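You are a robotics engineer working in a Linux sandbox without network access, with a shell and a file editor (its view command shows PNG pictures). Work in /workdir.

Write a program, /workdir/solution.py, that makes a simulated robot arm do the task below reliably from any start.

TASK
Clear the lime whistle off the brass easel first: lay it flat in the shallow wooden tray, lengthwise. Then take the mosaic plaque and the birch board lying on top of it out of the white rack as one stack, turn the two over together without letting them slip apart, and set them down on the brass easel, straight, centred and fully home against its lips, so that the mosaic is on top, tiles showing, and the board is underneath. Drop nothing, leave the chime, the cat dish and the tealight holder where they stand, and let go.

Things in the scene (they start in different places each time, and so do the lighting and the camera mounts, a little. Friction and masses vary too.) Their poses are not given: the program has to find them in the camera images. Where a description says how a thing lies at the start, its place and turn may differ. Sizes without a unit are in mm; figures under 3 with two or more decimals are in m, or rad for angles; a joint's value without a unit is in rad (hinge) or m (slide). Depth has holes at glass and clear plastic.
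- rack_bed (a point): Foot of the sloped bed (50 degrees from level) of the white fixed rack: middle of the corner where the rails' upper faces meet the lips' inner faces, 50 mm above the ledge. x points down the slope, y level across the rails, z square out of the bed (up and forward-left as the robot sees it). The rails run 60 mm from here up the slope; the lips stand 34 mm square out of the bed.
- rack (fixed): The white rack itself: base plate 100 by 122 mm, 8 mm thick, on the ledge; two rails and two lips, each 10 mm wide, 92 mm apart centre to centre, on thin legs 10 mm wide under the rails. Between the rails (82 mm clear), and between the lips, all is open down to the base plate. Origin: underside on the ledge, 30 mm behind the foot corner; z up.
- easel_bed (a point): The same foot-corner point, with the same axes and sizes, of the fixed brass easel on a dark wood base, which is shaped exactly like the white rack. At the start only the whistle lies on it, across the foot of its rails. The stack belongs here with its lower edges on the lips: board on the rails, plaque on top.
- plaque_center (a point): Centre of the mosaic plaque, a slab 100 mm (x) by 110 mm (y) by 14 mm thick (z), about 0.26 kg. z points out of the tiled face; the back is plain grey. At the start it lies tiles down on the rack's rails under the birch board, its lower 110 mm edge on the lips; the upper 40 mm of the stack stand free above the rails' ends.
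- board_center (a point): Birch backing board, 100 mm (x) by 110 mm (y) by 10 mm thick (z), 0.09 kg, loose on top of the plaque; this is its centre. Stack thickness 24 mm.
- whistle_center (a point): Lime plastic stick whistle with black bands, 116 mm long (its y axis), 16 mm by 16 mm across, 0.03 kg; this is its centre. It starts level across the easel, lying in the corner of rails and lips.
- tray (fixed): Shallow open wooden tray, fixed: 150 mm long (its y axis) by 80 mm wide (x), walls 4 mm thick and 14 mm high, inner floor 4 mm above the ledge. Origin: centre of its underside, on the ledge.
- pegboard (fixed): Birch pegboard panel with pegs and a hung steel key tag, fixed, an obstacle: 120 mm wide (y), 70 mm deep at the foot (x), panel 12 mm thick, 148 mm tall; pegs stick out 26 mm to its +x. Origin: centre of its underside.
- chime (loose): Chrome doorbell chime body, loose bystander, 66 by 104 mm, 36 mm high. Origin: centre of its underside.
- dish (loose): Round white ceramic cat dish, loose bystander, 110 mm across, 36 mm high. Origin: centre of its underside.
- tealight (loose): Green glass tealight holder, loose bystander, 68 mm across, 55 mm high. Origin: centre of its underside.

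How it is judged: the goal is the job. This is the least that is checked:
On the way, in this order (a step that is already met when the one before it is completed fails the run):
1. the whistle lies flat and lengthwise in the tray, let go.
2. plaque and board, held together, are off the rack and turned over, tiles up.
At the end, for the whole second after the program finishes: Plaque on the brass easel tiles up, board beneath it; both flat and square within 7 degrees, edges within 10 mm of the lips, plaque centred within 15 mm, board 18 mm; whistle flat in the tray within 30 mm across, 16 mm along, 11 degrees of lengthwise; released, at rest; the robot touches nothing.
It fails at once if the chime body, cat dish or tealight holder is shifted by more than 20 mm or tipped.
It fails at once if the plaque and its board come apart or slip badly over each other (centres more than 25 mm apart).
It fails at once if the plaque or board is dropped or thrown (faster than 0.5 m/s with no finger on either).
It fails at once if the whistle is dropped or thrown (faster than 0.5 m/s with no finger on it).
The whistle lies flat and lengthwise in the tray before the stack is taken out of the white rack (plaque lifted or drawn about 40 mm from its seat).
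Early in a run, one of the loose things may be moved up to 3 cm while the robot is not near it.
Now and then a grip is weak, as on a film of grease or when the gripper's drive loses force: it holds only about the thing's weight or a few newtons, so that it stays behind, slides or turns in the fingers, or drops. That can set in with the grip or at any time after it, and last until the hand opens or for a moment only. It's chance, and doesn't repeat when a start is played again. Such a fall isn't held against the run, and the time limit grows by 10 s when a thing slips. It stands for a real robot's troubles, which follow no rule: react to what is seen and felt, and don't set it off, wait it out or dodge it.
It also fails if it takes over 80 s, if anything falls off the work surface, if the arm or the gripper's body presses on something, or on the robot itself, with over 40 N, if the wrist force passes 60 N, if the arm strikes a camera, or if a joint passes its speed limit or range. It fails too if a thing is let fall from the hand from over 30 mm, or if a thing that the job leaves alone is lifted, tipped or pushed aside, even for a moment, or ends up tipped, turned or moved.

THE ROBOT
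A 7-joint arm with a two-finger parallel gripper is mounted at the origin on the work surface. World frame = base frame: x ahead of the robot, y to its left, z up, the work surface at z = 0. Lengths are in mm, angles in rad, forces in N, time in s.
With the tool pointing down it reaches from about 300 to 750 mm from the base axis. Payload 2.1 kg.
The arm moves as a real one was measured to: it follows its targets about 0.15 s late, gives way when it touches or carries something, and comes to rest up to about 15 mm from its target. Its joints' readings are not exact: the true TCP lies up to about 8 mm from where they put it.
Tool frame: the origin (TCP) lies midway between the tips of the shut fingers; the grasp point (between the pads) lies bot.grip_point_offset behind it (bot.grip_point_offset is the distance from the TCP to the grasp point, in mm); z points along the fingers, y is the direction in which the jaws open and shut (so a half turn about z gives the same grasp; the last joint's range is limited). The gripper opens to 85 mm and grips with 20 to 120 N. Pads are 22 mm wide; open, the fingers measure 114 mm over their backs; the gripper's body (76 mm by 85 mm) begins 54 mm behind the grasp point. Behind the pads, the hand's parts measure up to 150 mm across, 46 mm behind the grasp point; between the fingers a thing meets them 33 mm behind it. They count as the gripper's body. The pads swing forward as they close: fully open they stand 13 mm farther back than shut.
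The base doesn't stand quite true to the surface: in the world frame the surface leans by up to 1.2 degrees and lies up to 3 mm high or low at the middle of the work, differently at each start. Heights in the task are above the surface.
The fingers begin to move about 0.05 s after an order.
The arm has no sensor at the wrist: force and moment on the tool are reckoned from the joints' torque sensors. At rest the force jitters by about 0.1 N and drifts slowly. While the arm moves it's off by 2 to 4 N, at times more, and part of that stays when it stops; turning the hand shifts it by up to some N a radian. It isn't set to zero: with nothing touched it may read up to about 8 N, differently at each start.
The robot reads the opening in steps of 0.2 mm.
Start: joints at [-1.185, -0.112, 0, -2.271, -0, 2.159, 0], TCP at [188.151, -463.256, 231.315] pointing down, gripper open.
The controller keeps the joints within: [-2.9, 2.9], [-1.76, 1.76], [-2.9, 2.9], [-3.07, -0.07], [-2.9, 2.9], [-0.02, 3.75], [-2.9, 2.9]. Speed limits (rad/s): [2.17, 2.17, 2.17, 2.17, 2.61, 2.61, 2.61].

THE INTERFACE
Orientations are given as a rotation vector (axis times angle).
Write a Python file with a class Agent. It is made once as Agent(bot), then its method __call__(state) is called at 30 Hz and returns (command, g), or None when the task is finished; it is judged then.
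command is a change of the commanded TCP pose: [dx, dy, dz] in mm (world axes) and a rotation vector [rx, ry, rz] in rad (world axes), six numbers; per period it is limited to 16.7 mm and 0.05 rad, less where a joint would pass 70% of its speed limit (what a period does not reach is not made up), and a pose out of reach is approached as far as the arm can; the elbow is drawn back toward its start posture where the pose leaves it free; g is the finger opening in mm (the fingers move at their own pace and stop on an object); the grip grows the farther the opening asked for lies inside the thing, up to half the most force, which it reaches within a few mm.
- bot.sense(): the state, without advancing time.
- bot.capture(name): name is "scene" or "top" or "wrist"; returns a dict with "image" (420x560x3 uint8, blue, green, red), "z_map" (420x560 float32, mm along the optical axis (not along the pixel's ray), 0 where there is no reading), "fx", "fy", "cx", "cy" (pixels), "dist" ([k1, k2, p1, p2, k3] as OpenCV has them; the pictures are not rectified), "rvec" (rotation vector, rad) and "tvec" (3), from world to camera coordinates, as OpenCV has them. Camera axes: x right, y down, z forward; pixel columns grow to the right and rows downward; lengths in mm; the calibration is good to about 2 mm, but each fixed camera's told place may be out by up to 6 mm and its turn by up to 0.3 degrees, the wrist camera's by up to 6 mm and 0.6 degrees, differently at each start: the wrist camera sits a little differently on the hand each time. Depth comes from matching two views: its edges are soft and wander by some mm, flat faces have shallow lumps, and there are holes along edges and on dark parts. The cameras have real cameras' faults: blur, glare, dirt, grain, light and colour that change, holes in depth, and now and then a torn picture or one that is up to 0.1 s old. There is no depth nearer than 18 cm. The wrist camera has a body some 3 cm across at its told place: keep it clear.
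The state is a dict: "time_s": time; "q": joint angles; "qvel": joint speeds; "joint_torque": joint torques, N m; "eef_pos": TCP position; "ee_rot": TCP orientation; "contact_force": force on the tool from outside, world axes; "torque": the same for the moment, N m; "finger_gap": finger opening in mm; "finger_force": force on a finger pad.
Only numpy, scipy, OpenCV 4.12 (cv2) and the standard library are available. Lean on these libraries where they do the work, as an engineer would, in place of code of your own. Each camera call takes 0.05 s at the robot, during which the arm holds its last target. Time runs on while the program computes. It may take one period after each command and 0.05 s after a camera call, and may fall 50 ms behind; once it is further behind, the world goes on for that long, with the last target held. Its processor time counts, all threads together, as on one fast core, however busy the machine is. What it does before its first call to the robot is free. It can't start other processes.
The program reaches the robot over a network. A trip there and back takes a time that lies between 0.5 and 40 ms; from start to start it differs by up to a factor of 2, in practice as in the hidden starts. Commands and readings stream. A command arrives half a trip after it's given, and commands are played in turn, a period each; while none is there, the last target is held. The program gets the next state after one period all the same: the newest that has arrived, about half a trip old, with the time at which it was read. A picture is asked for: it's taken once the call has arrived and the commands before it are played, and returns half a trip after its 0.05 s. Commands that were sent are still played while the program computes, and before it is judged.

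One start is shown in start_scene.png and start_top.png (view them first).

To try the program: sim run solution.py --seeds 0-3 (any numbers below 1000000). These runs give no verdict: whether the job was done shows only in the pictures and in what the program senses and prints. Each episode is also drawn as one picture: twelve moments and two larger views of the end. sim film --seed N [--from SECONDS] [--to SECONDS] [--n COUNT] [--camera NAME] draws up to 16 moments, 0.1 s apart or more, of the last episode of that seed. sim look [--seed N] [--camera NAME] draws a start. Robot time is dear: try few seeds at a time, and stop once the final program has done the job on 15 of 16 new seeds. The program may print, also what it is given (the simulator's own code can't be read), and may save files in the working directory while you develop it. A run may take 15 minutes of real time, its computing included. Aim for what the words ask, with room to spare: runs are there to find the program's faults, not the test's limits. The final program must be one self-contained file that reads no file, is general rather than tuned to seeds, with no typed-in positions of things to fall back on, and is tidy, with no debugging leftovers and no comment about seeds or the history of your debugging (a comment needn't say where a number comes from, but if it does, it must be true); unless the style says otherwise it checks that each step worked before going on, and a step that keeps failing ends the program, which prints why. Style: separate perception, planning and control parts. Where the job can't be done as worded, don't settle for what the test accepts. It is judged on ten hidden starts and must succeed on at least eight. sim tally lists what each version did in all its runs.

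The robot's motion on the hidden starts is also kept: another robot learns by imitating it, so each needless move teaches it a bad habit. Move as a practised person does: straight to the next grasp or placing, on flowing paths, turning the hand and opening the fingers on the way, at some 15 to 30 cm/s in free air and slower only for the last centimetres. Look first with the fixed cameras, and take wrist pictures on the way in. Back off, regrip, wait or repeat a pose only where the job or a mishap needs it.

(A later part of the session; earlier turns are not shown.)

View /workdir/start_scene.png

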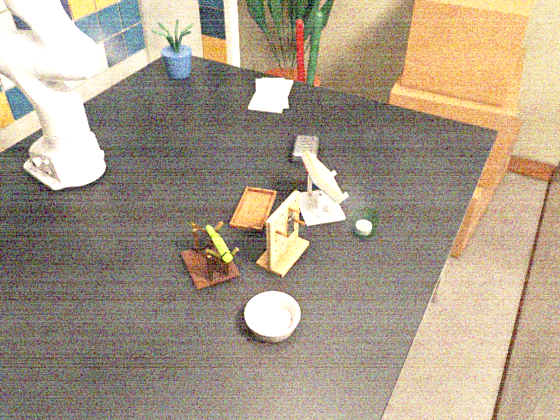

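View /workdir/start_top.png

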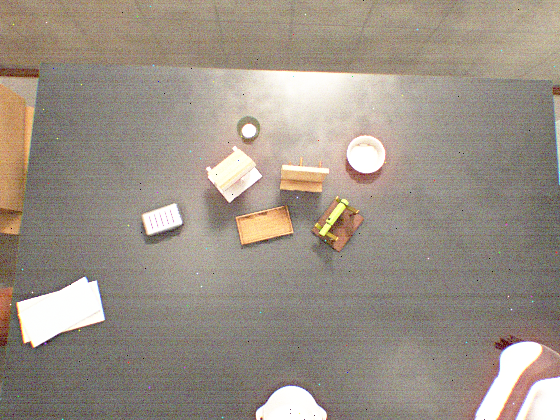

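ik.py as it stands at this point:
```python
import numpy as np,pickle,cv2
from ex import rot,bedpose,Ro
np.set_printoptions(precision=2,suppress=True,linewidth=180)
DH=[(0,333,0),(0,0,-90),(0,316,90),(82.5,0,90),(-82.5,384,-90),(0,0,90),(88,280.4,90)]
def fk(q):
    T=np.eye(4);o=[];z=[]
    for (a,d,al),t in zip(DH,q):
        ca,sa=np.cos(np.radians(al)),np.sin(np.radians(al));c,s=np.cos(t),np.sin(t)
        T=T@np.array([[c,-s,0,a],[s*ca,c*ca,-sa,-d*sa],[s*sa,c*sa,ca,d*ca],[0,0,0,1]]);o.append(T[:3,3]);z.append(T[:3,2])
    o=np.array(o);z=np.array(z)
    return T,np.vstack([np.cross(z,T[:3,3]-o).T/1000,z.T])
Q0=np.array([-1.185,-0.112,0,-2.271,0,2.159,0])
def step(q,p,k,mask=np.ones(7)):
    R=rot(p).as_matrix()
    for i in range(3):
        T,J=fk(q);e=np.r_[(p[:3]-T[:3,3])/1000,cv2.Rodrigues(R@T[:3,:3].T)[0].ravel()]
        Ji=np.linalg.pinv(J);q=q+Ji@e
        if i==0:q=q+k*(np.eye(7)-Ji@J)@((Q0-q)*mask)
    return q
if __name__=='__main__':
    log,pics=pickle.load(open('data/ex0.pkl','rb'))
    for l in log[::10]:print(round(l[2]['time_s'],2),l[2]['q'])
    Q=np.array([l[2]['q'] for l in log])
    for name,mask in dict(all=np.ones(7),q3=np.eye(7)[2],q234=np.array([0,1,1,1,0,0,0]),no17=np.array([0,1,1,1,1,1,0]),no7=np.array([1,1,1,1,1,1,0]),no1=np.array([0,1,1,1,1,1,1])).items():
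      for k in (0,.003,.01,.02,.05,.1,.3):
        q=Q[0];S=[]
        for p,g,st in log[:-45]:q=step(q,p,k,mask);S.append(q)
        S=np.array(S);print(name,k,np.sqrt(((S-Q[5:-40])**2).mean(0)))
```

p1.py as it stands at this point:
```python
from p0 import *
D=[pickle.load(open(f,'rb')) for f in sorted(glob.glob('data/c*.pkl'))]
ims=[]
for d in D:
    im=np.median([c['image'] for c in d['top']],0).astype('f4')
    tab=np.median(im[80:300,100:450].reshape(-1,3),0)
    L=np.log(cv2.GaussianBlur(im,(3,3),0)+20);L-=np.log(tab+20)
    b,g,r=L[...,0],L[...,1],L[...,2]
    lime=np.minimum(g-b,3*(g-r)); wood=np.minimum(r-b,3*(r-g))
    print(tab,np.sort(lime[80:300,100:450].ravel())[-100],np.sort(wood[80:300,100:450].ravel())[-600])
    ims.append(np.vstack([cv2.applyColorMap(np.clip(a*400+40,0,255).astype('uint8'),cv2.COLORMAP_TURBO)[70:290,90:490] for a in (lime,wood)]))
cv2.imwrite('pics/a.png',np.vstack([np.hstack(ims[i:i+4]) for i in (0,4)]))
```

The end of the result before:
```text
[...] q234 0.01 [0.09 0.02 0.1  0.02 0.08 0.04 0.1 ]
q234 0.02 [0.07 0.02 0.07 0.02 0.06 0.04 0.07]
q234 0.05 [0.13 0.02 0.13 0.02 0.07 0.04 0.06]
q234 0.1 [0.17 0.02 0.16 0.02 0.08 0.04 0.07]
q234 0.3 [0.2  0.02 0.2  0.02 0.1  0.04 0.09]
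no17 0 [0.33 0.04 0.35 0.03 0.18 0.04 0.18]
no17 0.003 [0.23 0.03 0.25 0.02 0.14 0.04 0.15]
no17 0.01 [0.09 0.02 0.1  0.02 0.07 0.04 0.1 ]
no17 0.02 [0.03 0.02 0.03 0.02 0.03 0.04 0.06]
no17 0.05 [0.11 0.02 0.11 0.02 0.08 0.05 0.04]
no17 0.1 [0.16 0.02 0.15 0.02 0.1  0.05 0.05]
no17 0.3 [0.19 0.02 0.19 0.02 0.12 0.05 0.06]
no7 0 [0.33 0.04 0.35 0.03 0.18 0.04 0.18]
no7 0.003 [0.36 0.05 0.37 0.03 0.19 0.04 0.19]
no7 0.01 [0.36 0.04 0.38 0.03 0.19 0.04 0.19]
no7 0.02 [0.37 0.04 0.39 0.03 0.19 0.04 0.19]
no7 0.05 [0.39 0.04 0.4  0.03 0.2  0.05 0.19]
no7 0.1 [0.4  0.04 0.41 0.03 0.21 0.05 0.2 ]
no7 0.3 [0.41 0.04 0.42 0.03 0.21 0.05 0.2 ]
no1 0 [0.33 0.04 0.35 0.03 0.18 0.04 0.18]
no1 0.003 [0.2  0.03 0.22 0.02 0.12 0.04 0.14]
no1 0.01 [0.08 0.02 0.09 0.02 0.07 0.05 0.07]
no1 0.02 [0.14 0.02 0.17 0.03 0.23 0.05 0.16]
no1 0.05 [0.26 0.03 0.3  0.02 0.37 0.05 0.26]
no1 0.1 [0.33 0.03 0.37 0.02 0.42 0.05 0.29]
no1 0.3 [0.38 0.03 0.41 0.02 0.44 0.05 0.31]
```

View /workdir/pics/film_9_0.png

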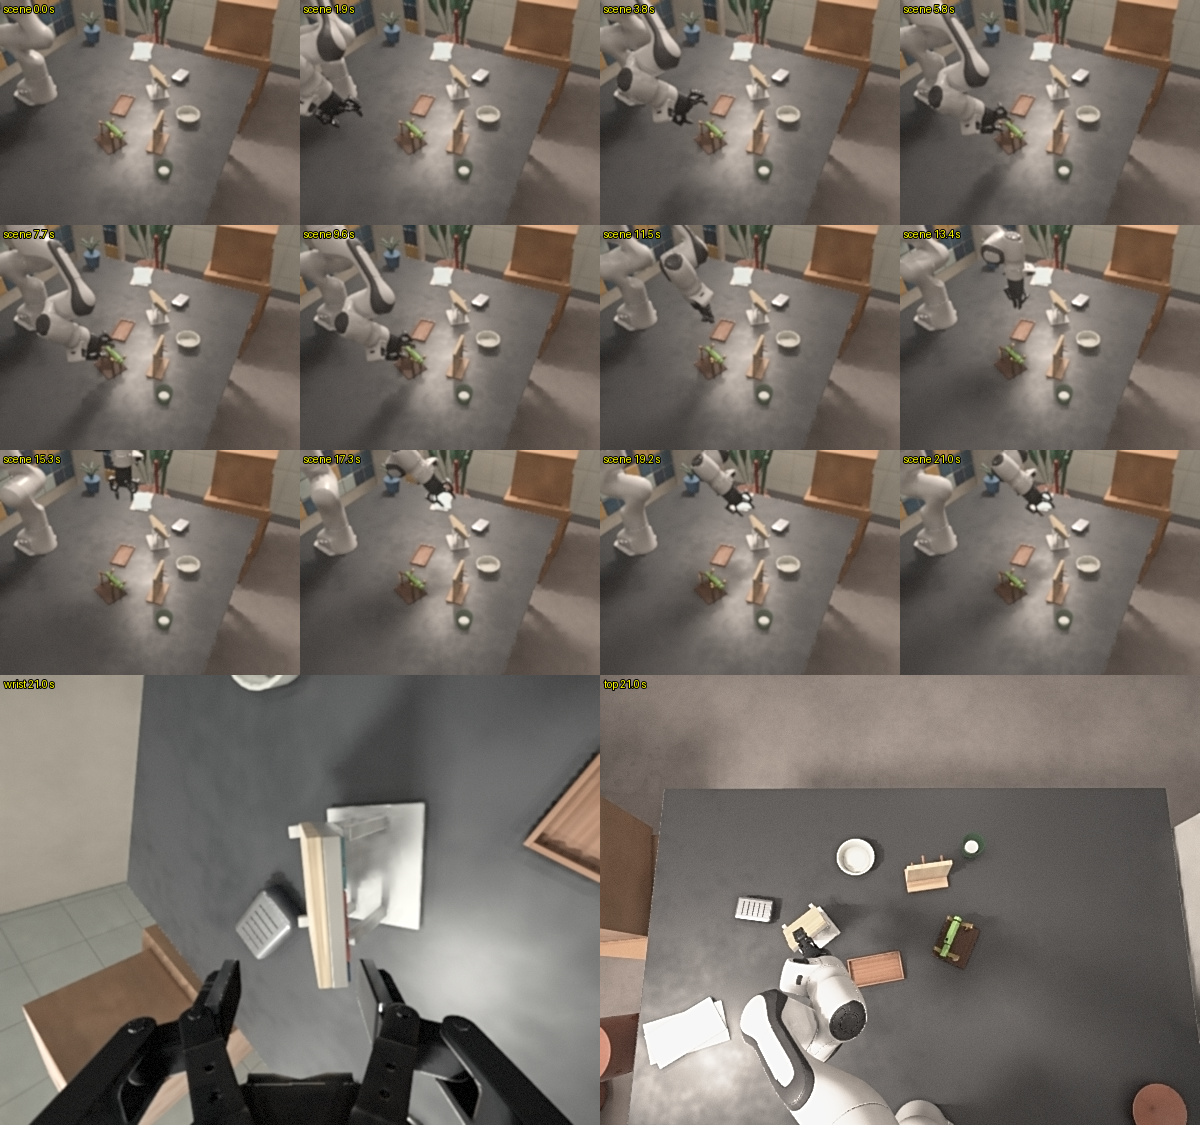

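```bash
cd /workdir; cat > v3.py <<'E'
import pickle,cv2,numpy as np
log,pics=pickle.load(open('data/ex0.pkl','rb'))
W=[p[1] for p in pics if p[0]=='wrist']
def cr(i,x,y,w,h,s):return cv2.resize(W[i]['image'][y:y+h,x:x+w],(w*s,h*s),interpolation=cv2.INTER_CUBIC)
cv2.imwrite('pics/a.png',np.vstack([np.hstack([cr(14,80,130,300,240,3),cr(14,380,0,180,144,5)]),np.hstack([cr(6,120,130,180,144,5),cr(20,230,100,225,180,4)])]))
E
python3 v3.py
cat > ik2.py <<'E'
from ik import *
import itertools
log,pics=pickle.load(open('data/ex0.pkl','rb'))
Q=np.array([l[2]['q'] for l in log]);res=[]
for m in itertools.product((0,1),repeat=4):
    mask=np.array([0,m[0],1,m[1],m[2],m[3],0])
    for k in (.015,.02,.025):
        q=Q[0];S=[]
        for p,g,st in log[:-45]:q=step(q,p,k,mask);S.append(q)
        S=np.array(S);res.append((np.sqrt(((S-Q[5:-40])**2).mean()).round(4),k,tuple(mask)))
for r in sorted(res)[:8]:print(r)
E
python3 ik2.py
```

View /workdir/pics/a.png

```text
(np.float64(0.035), 0.02, (np.int64(0), np.int64(1), np.int64(1), np.int64(1), np.int64(1), np.int64(1), np.int64(0)))
(np.float64(0.0352), 0.02, (np.int64(0), np.int64(1), np.int64(1), np.int64(0), np.int64(1), np.int64(1), np.int64(0)))
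(np.float64(0.0354), 0.02, (np.int64(0), np.int64(0), np.int64(1), np.int64(1), np.int64(1), np.int64(1), np.int64(0)))
(np.float64(0.0355), 0.02, (np.int64(0), np.int64(0), np.int64(1), np.int64(0), np.int64(1), np.int64(1), np.int64(0)))
(np.float64(0.0361), 0.02, (np.int64(0), np.int64(1), np.int64(1), np.int64(1), np.int64(1), np.int64(0), np.int64(0)))
(np.float64(0.0364), 0.02, (np.int64(0), np.int64(0), np.int64(1), np.int64(1), np.int64(1), np.int64(0), np.int64(0)))
(np.float64(0.0366), 0.02, (np.int64(0), np.int64(1), np.int64(1), np.int64(0), np.int64(1), np.int64(0), np.int64(0)))
(np.float64(0.0369), 0.02, (np.int64(0), np.int64(0), np.int64(1), np.int64(0), np.int64(1), np.int64(0), np.int64(0)))
```

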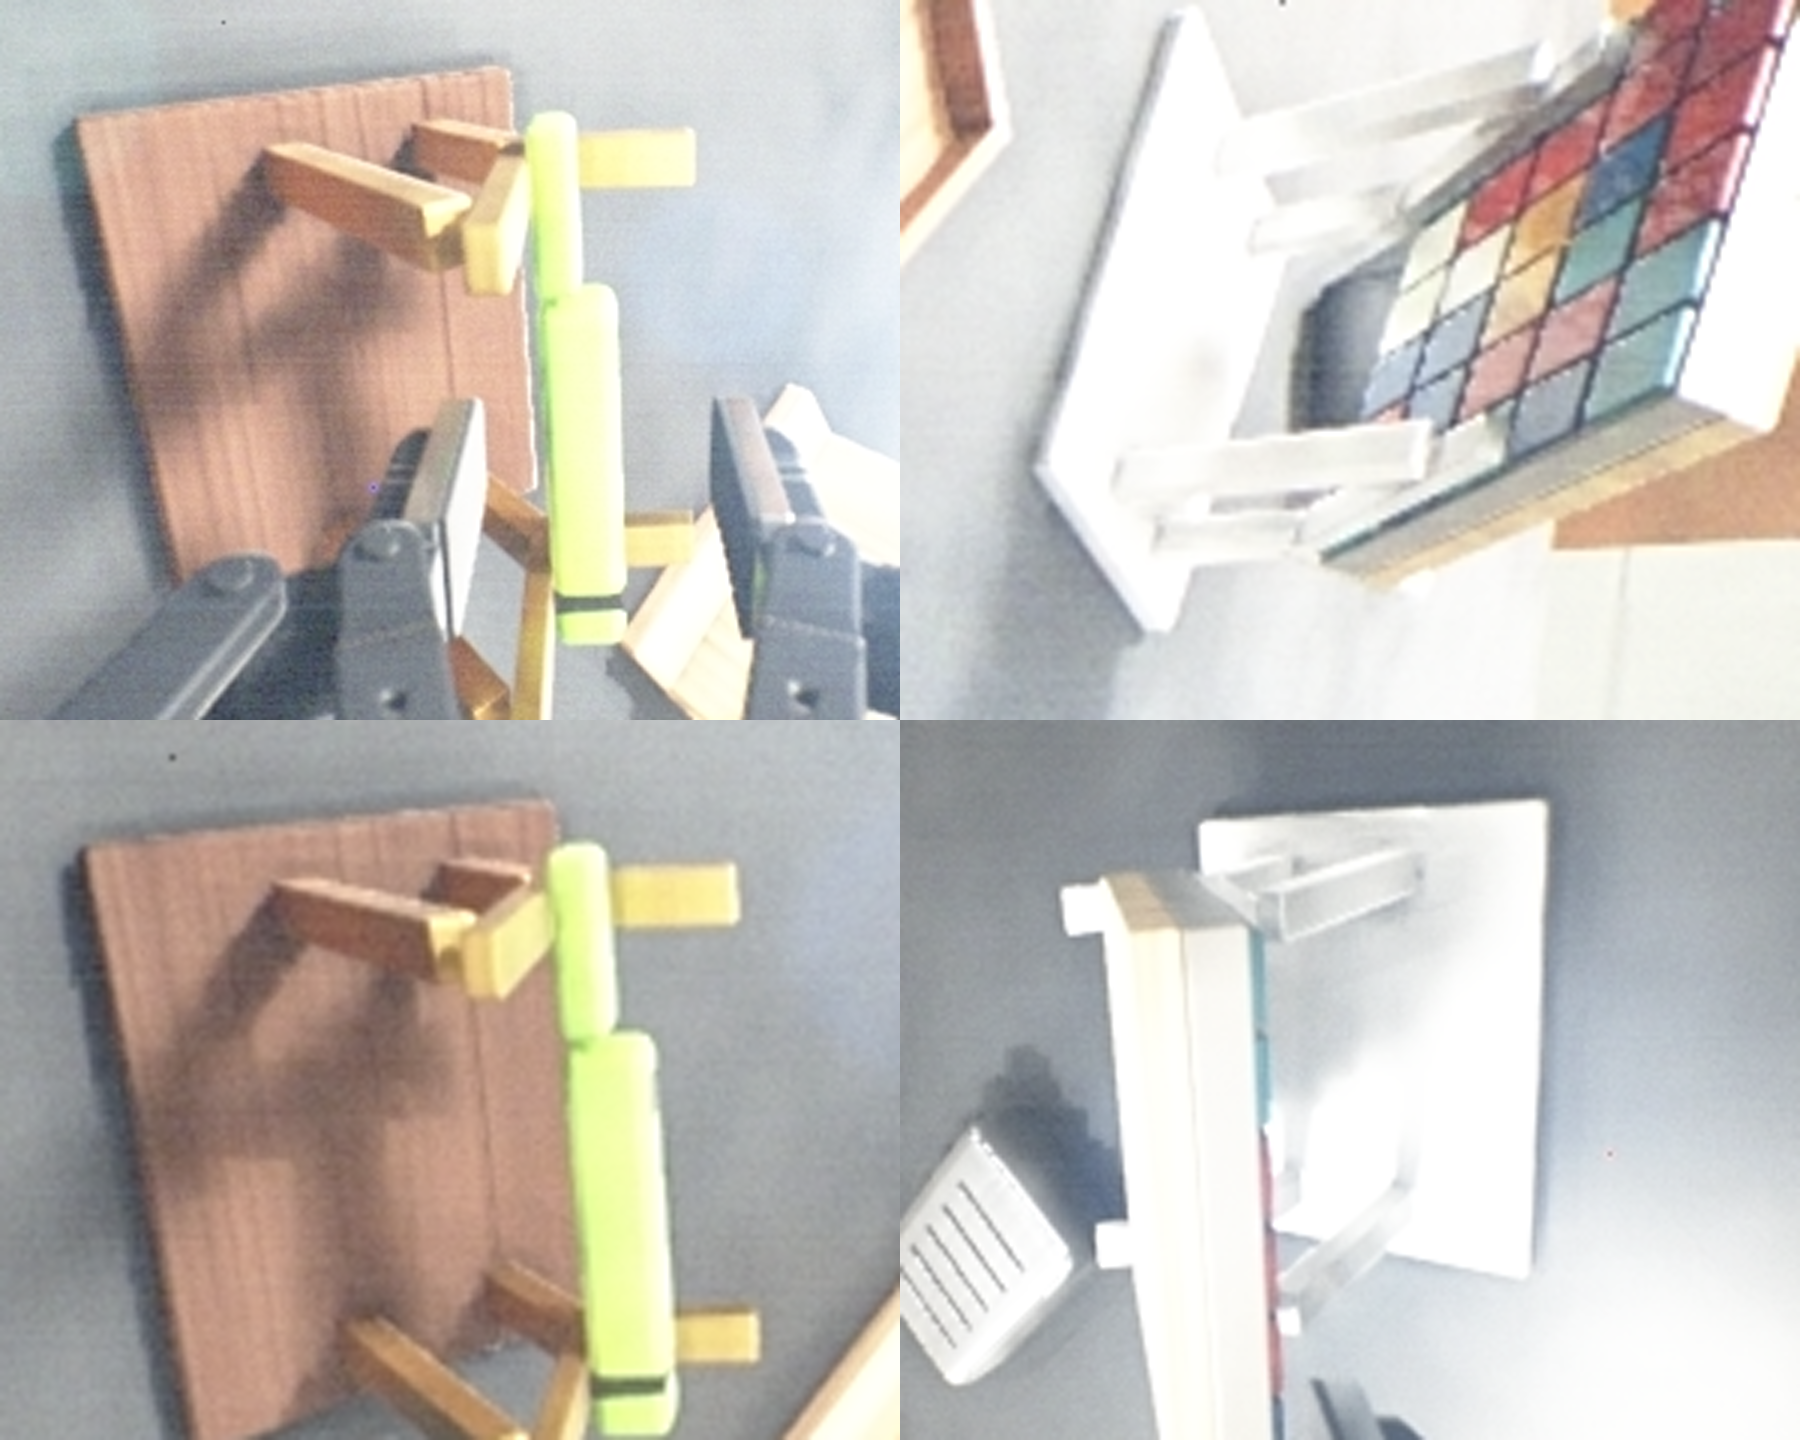

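```bash
cd /workdir; mkdir -p src; cat > src/a_head.py <<'E'
"""Move the whistle to the tray, then turn the plaque and board over onto the easel.

Perception  finds the fixtures with the top camera and measures them again with the wrist
            camera on the way in, by fitting box models to depth and image edges.
Planning    builds flowing paths from overlapping strokes, and picks the turn of the hand and
            the carrying height that respect the joint ranges and clear the other things.
Control     streams the paths to the arm, removes its resting error and feels for contact.
Agent       runs the steps of the job, checks each one, and repeats or stops when one fails.

Lengths are in mm, angles in rad, forces in N. A frame is a 4x4 matrix.
"""
import itertools
from collections import deque

import cv2
import numpy as np
from scipy.spatial import cKDTree
from scipy.spatial.transform import Rotation

cv2.setNumThreads(1)


class StepFailed(Exception):
    """A step of the job could not be done."""


# ======================================================================================
# Geometry
# ======================================================================================

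def frame(position=(0, 0, 0), rotvec=(0, 0, 0)):
    T = np.eye(4)
    T[:3, :3] = cv2.Rodrigues(np.asarray(rotvec, float))[0]
    T[:3, 3] = position
    return T


def inverse(T):
    return np.linalg.inv(T)


def transform(T, points):
    return np.asarray(points) @ T[:3, :3].T + T[:3, 3]


def rotvec_of(T):
    return Rotation.from_matrix(T[:3, :3]).as_rotvec()


def unit(v):
    return v / np.maximum(np.linalg.norm(v, axis=-1, keepdims=True), 1e-9)


def heading(T):
    return np.arctan2(T[1, 0], T[0, 0])


def box(x, y, z, parent=np.eye(4)):
    """A box spanning the given ranges of `parent`, as (centre frame, half sizes)."""
    span = np.array([x, y, z], float)
    return parent @ frame(span.mean(1)), np.abs(span[:, 1] - span[:, 0]) / 2


class Shape:
    """A union of boxes, with points sampled on its edges and faces."""

    def __init__(self, boxes, spacing=6.0):
        self.boxes = boxes
        self.to_box = np.array([inverse(T) for T, _ in boxes])
        self.half = np.array([half for _, half in boxes])
        edges, faces = [], []
        for T, half in boxes:
            axes, centre = T[:3, :3].T, T[:3, 3]
            ticks = [(np.arange(n) + 0.5 - n / 2) * 2 * h / n
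                     for h, n in zip(half, np.ceil(2 * half / spacing))]
            for i, j, k in ((0, 1, 2), (1, 2, 0), (2, 0, 1)):
                for sj, sk in itertools.product((-1, 1), repeat=2):
                    middle = centre + sj * half[j] * axes[j] + sk * half[k] * axes[k]
                    edges += [(middle + t * axes[i], axes[i], sj * axes[j], sk * axes[k])
                              for t in ticks[i]]
                for s, a, b in itertools.product((-1, 1), ticks[j], ticks[k]):
                    faces.append((centre + s * half[i] * axes[i] + a * axes[j] + b * axes[k],
                                  s * axes[i]))
        self.edges = np.array(edges)    # point, direction, normals of the two faces that meet
        self.faces = np.array(faces)    # point, normal

    def _in_boxes(self, points):
        return points @ self.to_box[:, :3, :3].transpose(0, 2, 1) + self.to_box[:, None, :3, 3]

    def distance(self, points):
        """Signed distance of each point from the surface, and its gradient."""
        local = self._in_boxes(points)
        excess = np.abs(local) - self.half[:, None]
        outside, deepest = np.maximum(excess, 0), excess.max(2)
        each = np.linalg.norm(outside, axis=2) + np.minimum(deepest, 0)
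        pick = each.argmin(0), np.arange(len(points))
        outward = np.where(deepest[pick][:, None] > 0, outside[pick],
                           excess[pick] == deepest[pick][:, None])
        outward = unit(outward * np.sign(local[pick]))
        return each[pick], np.einsum("ni,nij->nj", outward, self.to_box[pick[0], :3, :3])

    def hides(self, points, eye):
        """Whether a box stands between `eye` and each point."""
        start = self._in_boxes(eye[None])
        ray = self._in_boxes(points) - start + 1e-9
        half = self.half[:, None] - 0.3
        a, b = (-half - start) / ray, (half - start) / ray
        enter, leave = np.minimum(a, b).max(2), np.maximum(a, b).min(2)
        return ((enter < leave) & (enter < 1) & (leave > 0)).any(0)


# ======================================================================================
# The things and the hand
# ======================================================================================

SLOPE = np.radians(50)
BED = frame((30, 0, 50), (0, SLOPE, 0))     # foot of the bed, in the frame of a rack or easel
STACK_SEAT = BED @ frame((-50, 0, 12))      # centre of a stack that is fully home
WHISTLE_SEAT = BED @ frame((-8, 0, 8))
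STACK_THICKNESS = 24.0
WHISTLE_THICKNESS = 16.0
TRAY_FLOOR = 4.0


def stand_boxes():
    """The rack or the easel: base plate, rails, lips and legs."""
    boxes = [box((-50, 50), (-61, 61), (0, 8))]
    for y in ((41, 51), (-51, -41)):
        boxes += [box((-60, 0), y, (-6, 0), BED), box((0, 6), y, (-6, 34), BED),
                  box((-14, -4), y, (8, 85)), box((21, 31), y, (8, 46))]
    return boxes


def stack_box(centre=np.eye(4)):
    return box((-50, 50), (-55, 55), (-12, 12), centre)


def whistle_box(centre=np.eye(4)):
    return box((-8, 8), (-58, 58), (-8, 8), centre)


def pad_boxes(gap):
    """The two finger pads in the tool frame."""
    tip = -13 * (max(gap - 10, 0) / 75) ** 2
    return [box((-11, 11), (s * gap / 2, s * (gap / 2 + 7)), (tip - 37.5, tip)) for s in (-1, 1)]


def hand_boxes(gap):
    """The gripper in the tool frame: pads, linkage and body."""
    boxes = pad_boxes(gap) + [box((-38, 38), (-43, 43), (-170, -72))]
    for s in (-1, 1):
        boxes += [box((-14, 14), (s * gap / 2, s * (gap / 2 + 15)), (-55, -25)),
                  box((-20, 20), (0, s * (54 + gap / 4)), (-105, -52))]
    return boxes


STAND = Shape(stand_boxes())
STACK = Shape([stack_box()], spacing=4.0)
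WHISTLE = Shape([whistle_box()], spacing=3.0)
LOADED_RACK = Shape(stand_boxes() + [stack_box(STACK_SEAT)])
LOADED_EASEL = Shape(stand_boxes() + [whistle_box(WHISTLE_SEAT)])
TRAY = Shape([box((-36, 36), (-71, 71), (0, TRAY_FLOOR))]
             + [box((s * 36, s * 40), (-75, 75), (0, 14)) for s in (-1, 1)]
             + [box((-40, 40), (s * 71, s * 75), (0, 14)) for s in (-1, 1)])
E
cat > src/b_perc.py <<'E'


# ======================================================================================
# Perception
# ======================================================================================

class View:
    """One picture with its camera's pose. `hand` is the gripper's (frame, Shape), if in sight."""

    def __init__(self, shot, shift=np.eye(4), hand=None):
        self.image = cv2.GaussianBlur(shot["image"].astype(np.float32), (0, 0), 0.8)
        self.depth = shot["z_map"]
        self.K = np.array([[shot["fx"], 0, shot["cx"]], [0, shot["fy"], shot["cy"]], [0, 0, 1]])
        self.dist = np.asarray(shot["dist"], float)
        self.pose = shift @ inverse(frame(shot["tvec"], shot["rvec"]))
        self.hand = hand

    @property
    def eye(self):
        return self.pose[:3, 3]

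    def project(self, points):
        """Pixels of world points; those behind the camera land outside the picture."""
        local = transform(inverse(self.pose), points)
        xy = local[..., :2] / np.maximum(local[..., 2:], 1.0)
        r2 = np.minimum((xy ** 2).sum(-1, keepdims=True), 4.0)
        xy = xy * (1 + self.dist[0] * r2 + self.dist[1] * r2 ** 2)
        return xy * np.diag(self.K)[:2] + self.K[:2, 2]

    def contains(self, pixels, margin=2):
        size = np.array(self.depth.shape[::-1])
        return ((pixels >= margin) & (pixels < size - 1 - margin)).all(-1)

    def sample(self, pixels, image=None):
        """Colours at a two-dimensional array of pixels."""
        return cv2.remap(self.image if image is None else image, pixels.astype(np.float32), None,
                         cv2.INTER_LINEAR, borderMode=cv2.BORDER_REPLICATE)

    def points(self, mask):
        """World points of the pixels in `mask` that have a depth."""
        v, u = np.nonzero(mask & (self.depth > 0))
        if not len(u):
            return np.zeros((0, 3))
        xy = cv2.undistortPoints(np.c_[u, v].astype(np.float32)[:, None], self.K, self.dist)
        return transform(self.pose, np.c_[xy[:, 0], np.ones(len(u))] * self.depth[v, u, None])

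    def cloud(self, stride=1, around=None, max_step=None):
        """World points, optionally only those seen among the points `around`, or off depth edges."""
        mask = np.zeros(self.depth.shape, bool)
        window = np.s_[::stride, ::stride]
        if around is not None:
            pixels = np.clip(self.project(around), 0, 1000).astype(int)
            (u0, v0), (u1, v1) = np.maximum(pixels.min(0) - 12, 0), pixels.max(0) + 12
            window = np.s_[v0:v1:stride, u0:u1:stride]
        mask[window] = True
        if max_step is not None:
            mask &= cv2.morphologyEx(self.depth, cv2.MORPH_GRADIENT, np.ones((3, 3))) < max_step
        return self.points(mask)

    def sees(self, points):
        """Whether world points lie in the picture and are not behind the gripper."""
        seen = self.contains(self.project(points))
        if self.hand is not None:
            to_tool = inverse(self.hand[0])
            seen &= ~self.hand[1].hides(transform(to_tool, points), transform(to_tool, self.eye))
        return seen

    def tints(self):
        """How lime and how wood-brown each pixel is, taking the picture's median as grey."""
        level = np.log(cv2.GaussianBlur(self.image, (0, 0), 0.8) + 20)
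        b, g, r = cv2.split(level - np.median(level[::8, ::8], (0, 1)))
        return np.minimum(g - b, 3 * (g - r) + 0.1), np.minimum(r - b, 3 * (r - g))


def merge_shots(shots):
    """One less noisy shot from several by a camera that stands still."""
    depth = np.array([s["z_map"] for s in shots])
    count = (depth > 0).sum(0)
    mean = np.where(2 * count > len(shots), depth.sum(0) / np.maximum(count, 1), 0)
    image = np.median([s["image"] for s in shots], 0)
    return dict(shots[0], image=image, z_map=mean.astype(np.float32))


def fit_surface(points, guess):
    """The frame `guess`, tilted and raised onto the work surface among `points`."""
    local = transform(inverse(guess), points)
    local = local[(np.abs(local[:, 2]) < 30) & (np.linalg.norm(local[:, :2], axis=1) < 400)]
    if len(local) < 100:
        return guess
    A = np.c_[local[:, :2], np.ones(len(local))]
    keep = np.ones(len(local), bool)
    for _ in range(6):
        plane = np.linalg.lstsq(A[keep], local[keep, 2], rcond=None)[0]
        error = np.abs(local[:, 2] - A @ plane)
        keep = error < 2.5 * np.median(error)
    return guess @ frame((0, 0, plane[2]), (plane[1], -plane[0], 0))


class EdgeProfiles:
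    """Image contrast across each visible edge point of a shape, `reach` pixels to each side."""

    def __init__(self, view, shape, pose, reach, occluder=None):
        eye = transform(inverse(pose), view.eye)
        point, along, side_a, side_b = shape.edges.transpose(1, 0, 2)
        sight = unit(eye - point)
        facing = np.c_[(sight * side_a).sum(1), (sight * side_b).sum(1)]
        keep = (facing.max(1) > 0.05) & (transform(pose, point)[:, 2] > -30)
        keep[keep] = ~(occluder or shape).hides(point[keep], eye)
        keep[keep] = view.sees(transform(pose, point[keep]))
        self.reach, self.count = reach, int(keep.sum())
        if not self.count:
            return
        point, along, facing = point[keep], along[keep], facing[keep]
        self.weight = np.where(facing.min(1) < 0.05, 1.0, 0.4)     # outlines show best
        nudges = np.concatenate([along[None], np.tile(np.eye(3)[:, None], (1, self.count, 1))])
        self.pixels = view.project(transform(pose, point))
        moved = view.project(transform(pose, point + nudges)) - self.pixels
        tangent = unit(moved[0])
        normal = tangent[:, ::-1] * (1, -1)
        shift = (moved[1:] * normal).sum(2).T
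        self.jacobian = np.c_[shift, np.cross(point, shift)]       # pixels per mm and per rad
        self.offsets = np.arange(-reach, reach + 1)
        line = self.pixels[:, None] + np.arange(-reach - 1, reach + 2)[:, None] * normal[:, None]
        colour = sum(view.sample(line + t * tangent[:, None]) for t in (-1.5, 0, 1.5)) / 3
        contrast = np.linalg.norm(colour[:, 2:] - colour[:, :-2], axis=2)
        self.contrast = contrast
        self.strength = contrast / (contrast + 20)

    def score(self, twists):
        """Mean edge strength under the shape after each of the small motions `twists`."""
        index = np.rint(twists @ self.jacobian.T).astype(int) + self.reach
        index = np.clip(index, 0, 2 * self.reach)
        return self.strength[np.arange(self.count), index] @ self.weight / self.weight.sum()

    def nearest(self, spread):
        """Offset in pixels to the likeliest image edge for each point, and its weight."""
        c = self.contrast
        peak = (c[:, 1:-1] >= c[:, :-2]) & (c[:, 1:-1] >= c[:, 2:])
        merit = peak * self.strength[:, 1:-1] ** 2 / (1 + (self.offsets[1:-1] / spread) ** 2)
        row, best = np.arange(self.count), merit.argmax(1) + 1
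        left, mid, right = c[row, best - 1], c[row, best], c[row, best + 1]
        offset = self.offsets[best] + np.clip((right - left) / (2 * (2 * mid - left - right) + 1e-3),
                                              -0.5, 0.5)
        return offset, self.weight * merit.max(1)


def moved(pose, twist):
    return pose @ frame(twist[:3], twist[3:])


def fit_shape(view, shape, pose, leeway, occluder=None, use_depth=True):
    """Fit `shape` to a view, starting at `pose`.

    `leeway` says how far the pose may be out along and about its own axes. The pose is first
    drawn to the depth points, then the best match of its edges is searched on a grid and refined.
    Returns the pose and the share of its edges that the picture bears out.
    """
    leeway = np.asarray(leeway, float)
    stiffness = np.diag(1 / np.maximum(leeway, 1e-4) ** 2)
    distance = np.linalg.norm(view.eye - pose[:3, 3])
    pixel = distance / view.K[0, 0]
    start, cloud = pose, np.zeros((0, 3))
    if use_depth:
        cloud = view.cloud(2 if pixel < 2 else 1, transform(pose, shape.edges[::10, 0]),
                           max_step=6 + 4 * pixel)
        cloud = cloud[transform(inverse(view.surface), cloud)[:, 2] > 3 + pixel]
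        cloud = cloud[::len(cloud) // 700 + 1]

    def improve(pose, depth_spread, edges=None, edge_spread=1.0):
        offset = inverse(start) @ pose
        H, g = stiffness.copy(), -stiffness @ np.r_[offset[:3, 3], rotvec_of(offset)]
        if len(cloud):
            local = transform(inverse(pose), cloud)
            gap, normal = shape.distance(local)
            J = np.c_[normal, np.cross(local, normal)]
            w = 0.05 / pixel / (1 + (gap / depth_spread) ** 2) ** 2
            H, g = H + J.T @ (J * w[:, None]), g + J.T @ (w * gap)
        if edges is not None and edges.count:
            gap, w = edges.nearest(edge_spread)
            J = edges.jacobian
            H, g = H + J.T @ (J * w[:, None]), g + J.T @ (w * gap)
        return moved(pose, np.linalg.solve(H, g))

    if len(cloud):
        for spread in (20, 15, 10, 6, 4):
            pose = improve(pose, spread)
    reach = np.where(leeway > [3, 3, 3, 0.03, 0.03, 0.03], leeway, 0) * (0.5 if len(cloud) else 1)
    edges = EdgeProfiles(view, shape, pose, int(1.5 * reach[:3].max() / pixel) + 6, occluder)
    if edges.count < 10:
        return pose, 0.0
    twists = np.array(list(itertools.product(
        *[np.linspace(-r, r, 11 if i < 3 else 5) if r else [0] for i, r in enumerate(reach)])))
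    pose = moved(pose, twists[edges.score(twists).argmax()])
    for spread in (3, 2, 1.5, 1):
        edges = EdgeProfiles(view, shape, pose, 5, occluder)
        if edges.count < 10:
            return pose, 0.0
        pose = improve(pose, 3, edges, spread)
    gap, w = edges.nearest(1.0)
    found = (np.abs(gap) < 1.5) & (w > 0.04 * edges.weight)
    return pose, float(found @ edges.weight / edges.weight.sum())


class PlanGrid:
    """Square cells over the part of the work surface that the arm reaches."""
    CELL = 4.0
    CORNER = np.array([220.0, -620.0])
    SIZE = (165, 310)

    def __init__(self, surface):
        self.surface = surface

    @classmethod
    def marks(cls, xy, corner=CORNER, size=SIZE):
        cells = np.rint((xy - corner) / cls.CELL).astype(int)
        cells = cells[((cells >= 0) & (cells < size)).all(1)]
        grid = np.zeros(size, np.float32)
        grid[cells[:, 0], cells[:, 1]] = 1
        return grid

    def best_match(self, layers, template_at, yaws):
        """Frame and score of the best match of the templates for each yaw to the layers."""
        best = (-np.inf,)
        for yaw in yaws:
            templates = template_at(yaw)
            score = sum(cv2.filter2D(layer, -1, template, borderType=cv2.BORDER_CONSTANT)
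                        for layer, template in zip(layers, templates))
            best = max(best, (score.max(), yaw, np.unravel_index(score.argmax(), score.shape)))
        score, yaw, cell = best
        return self.surface @ frame((*(self.CORNER + self.CELL * np.array(cell)), 0),
                                    (0, 0, yaw)), score

    def height_layers(self, points, **window):
        return [cv2.dilate(self.marks(points[(points[:, 2] > low) & (points[:, 2] <= low + 30), :2],
                                      **window), np.ones((2, 2), np.uint8))
                for low in (42, 72, 102, 132)]

    def find_stand(self, points, shape):
        """Match the heights of a loaded rack or easel, whose bed faces forward and left."""
        above = shape.faces[(shape.faces[:, 1, 2] > 0.3) & (shape.faces[:, 0, 2] > 42), 0]
        above = above[~shape.hides(above, np.array([0, 0, 2000.0]))]
        radius = 21
        disc = np.hypot(*np.mgrid[-radius:radius + 1, -radius:radius + 1]) <= radius

        def template_at(yaw):
            layers = self.height_layers(transform(frame(rotvec=(0, 0, yaw)), above),
                                        corner=-radius * self.CELL, size=disc.shape)
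            return [(1.6 * layer - 0.6 * disc).astype(np.float32) / np.sum(layers)
                    for layer in layers]

        return self.best_match(self.height_layers(points), template_at,
                               np.radians(np.arange(-10, 101, 10)))

    def find_tray(self, view, points):
        """Match a low wood-brown rectangle."""
        xy = np.moveaxis(np.indices(self.SIZE), 0, 2) * self.CELL + self.CORNER
        rim = transform(self.surface, np.dstack([xy, np.full(self.SIZE, 10.0)]))
        wood = np.clip(view.sample(view.project(rim), view.tints()[1]) / 0.3, 0, 1)
        wood -= 2 * cv2.dilate(self.marks(points[points[:, 2] > 30, :2]), np.ones((3, 3), np.uint8))
        x, y = np.mgrid[-25:26, -25:26] * self.CELL

        def template_at(yaw):
            beyond = np.maximum(np.abs(x * np.cos(yaw) + y * np.sin(yaw)) - 40,
                                np.abs(y * np.cos(yaw) - x * np.sin(yaw)) - 75)
            inside, ring = beyond < 0, (beyond > 3) & (beyond < 15)
            return inside / inside.sum(), -0.7 * ring / ring.sum()

        return self.best_match((wood, np.maximum(wood, 0)), template_at,
                               np.radians(np.arange(-90, 90, 7.5)))


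def survey_view(shot):
    """A fixed camera's view, with its depth scaled so that the work surface lies at height 0."""
    view = View(shot)
    middle = frame((500, 0, 0))
    height = fit_surface(view.cloud(4), middle)[2, 3]
    view.depth = view.depth * np.float32(view.eye[2] / (view.eye[2] - height))
    view.surface = fit_surface(view.cloud(4), middle) @ inverse(middle)
    return view


class Layout:
    """Where the easel, the rack and the tray stand, and the points of everything tall."""
    LEEWAY = (10, 10, 1, 0, 0, 0.12)

    def __init__(self, top_shots, scene_shots):
        top, scene = survey_view(merge_shots(top_shots)), survey_view(merge_shots(scene_shots))
        self.surface = top.surface
        grid = PlanGrid(top.surface)
        points = transform(inverse(top.surface), top.cloud())
        self.easel = self._refine("easel", top, LOADED_EASEL, *grid.find_stand(points, LOADED_EASEL))
        self.rack = self._refine("rack", top, LOADED_RACK, *grid.find_stand(points, LOADED_RACK))
        self.tray = self._refine("tray", top, TRAY, *grid.find_tray(top, points))
        cloud = np.vstack([view.cloud(max_step=60) for view in (top, scene)])
        height = transform(inverse(top.surface), cloud)[:, 2]
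        cloud = cloud[(height > 20) & (height < 165) & (np.hypot(*cloud[:, :2].T) > 250)
                      & (cloud[:, 0] > 150) & (np.hypot(*cloud[:, :2].T) < 950)]
        self.obstacles = np.unique(np.rint(cloud / 6), axis=0) * 6

    def _refine(self, name, view, shape, pose, score):
        if score < 0.2:
            raise StepFailed(f"the {name} is not in the top camera's picture")
        pose, support = fit_shape(view, shape, pose, self.LEEWAY)
        DBG(name, score, support, pose[:3, 3], np.degrees(heading(pose)))
        return pose
E
cat > lib.py <<'E'
import pickle,glob,time,numpy as np,cv2
np.set_printoptions(precision=2,suppress=True,linewidth=180)
def DBG(*a): print(*[round(float(x),3) if isinstance(x,(float,np.floating)) else x for x in a])
for f in sorted(glob.glob('/workdir/src/*.py')): exec(compile(open(f).read(),f,'exec'))
def draw(view,items,scale=3,crop=True,occ=None):
    im=cv2.resize(np.clip(view.image,0,255).astype('uint8'),None,fx=scale,fy=scale,interpolation=cv2.INTER_CUBIC);A=[]
    for shape,pose,col in items:
        e=EdgeProfiles(view,shape,pose,3)
        if not e.count: continue
        for p in e.pixels: cv2.circle(im,tuple(int(round(x)) for x in (p+.5)*scale-.5),1,col,-1)
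        A.append(e.pixels)
    if crop and A:
        A=np.vstack(A);c=((A.min(0)+A.max(0))/2*scale).astype(int);w,h=crop if crop is not True else (640,640)
        x=int(np.clip(c[0]-w//2,0,im.shape[1]-w));y=int(np.clip(c[1]-h//2,0,im.shape[0]-h));im=im[y:y+h,x:x+w]
    return im
def sheet(t,n,name='pics/a.png'):
    t=list(t)+[t[0]*0]*(-len(t)%n);cv2.imwrite(name,np.vstack([np.hstack(t[i:i+n]) for i in range(0,len(t),n)]))
E
cat > t1.py <<'E'
from lib import *
D=[pickle.load(open(f,'rb')) for f in sorted(glob.glob('data/c*.pkl'))];t=[]
for d in D:
    t0=time.process_time();L=Layout(d['top'],d['scene']);print(' t',time.process_time()-t0,len(L.obstacles))
    t.append(draw(View(merge_shots(d['top'])),[(LOADED_EASEL,L.easel,(0,0,255)),(LOADED_RACK,L.rack,(255,0,0)),(TRAY,L.tray,(0,255,0))],crop=(1000,480)))
sheet(t,2)
E
OMP_NUM_THREADS=1 python3 t1.py
```

View /workdir/pics/a.png

```text
easel 0.63 0.901 [ 496.64 -112.81   -1.26] 64.808
rack 0.636 0.901 [527.84 301.58   3.75] 38.974
tray 0.922 0.607 [424.09 117.65   3.86] 9.441
 t 0.6753570349999999 2755
easel 0.693 0.881 [643.29 175.04   3.37] 53.496
rack 0.601 0.899 [ 476.39 -176.83   -2.61] 53.594
tray 0.924 0.91 [428.48  12.47   0.9 ] 23.59
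 t 0.645550676 2688
easel 0.628 0.859 [ 468.58 -126.28    1.27] 51.454
rack 0.582 0.832 [596.19 330.35  -2.85] 76.749
tray 0.915 0.575 [455.89  59.39   2.45] 3.661
 t 0.634675995 2806
easel 0.616 0.909 [489.29 333.49   1.34] 58.274
rack 0.559 0.855 [ 511.45 -331.     -2.79] 64.033
tray 0.929 0.73 [519.62  98.79   2.21] 27.011
 t 0.6662349110000001 3139
easel 0.659 0.814 [ 480.49 -154.69   -2.35] 50.379
rack 0.581 0.856 [459.86 290.9    3.38] 44.969
tray 0.89 0.778 [544.78 103.6    4.38] -4.795
 t 0.6673984450000003 2694
easel 0.683 0.864 [475.71 342.44   6.  ] 50.028
rack 0.483 0.651 [ 599.74 -230.27   -5.44] 42.672
tray 0.928 0.84 [517.3   -8.41   2.17] 13.167
 t 0.6679785770000004 2611
easel 0.635 0.914 [583.1  331.54   6.29] 67.905
rack 0.545 0.914 [ 527.95 -281.14   -5.49] 59.869
tray 0.932 0.847 [399.63 118.53   2.54] -19.521
 t 0.6601958430000003 2964
easel 0.627 0.84 [ 665.97 -228.94   -1.81] 55.425
rack 0.562 0.926 [533.28 278.19  -0.99] 79.8
tray 0.92 0.913 [438.86 -92.41   2.96] 17.291
 t 0.670511447 3045
```

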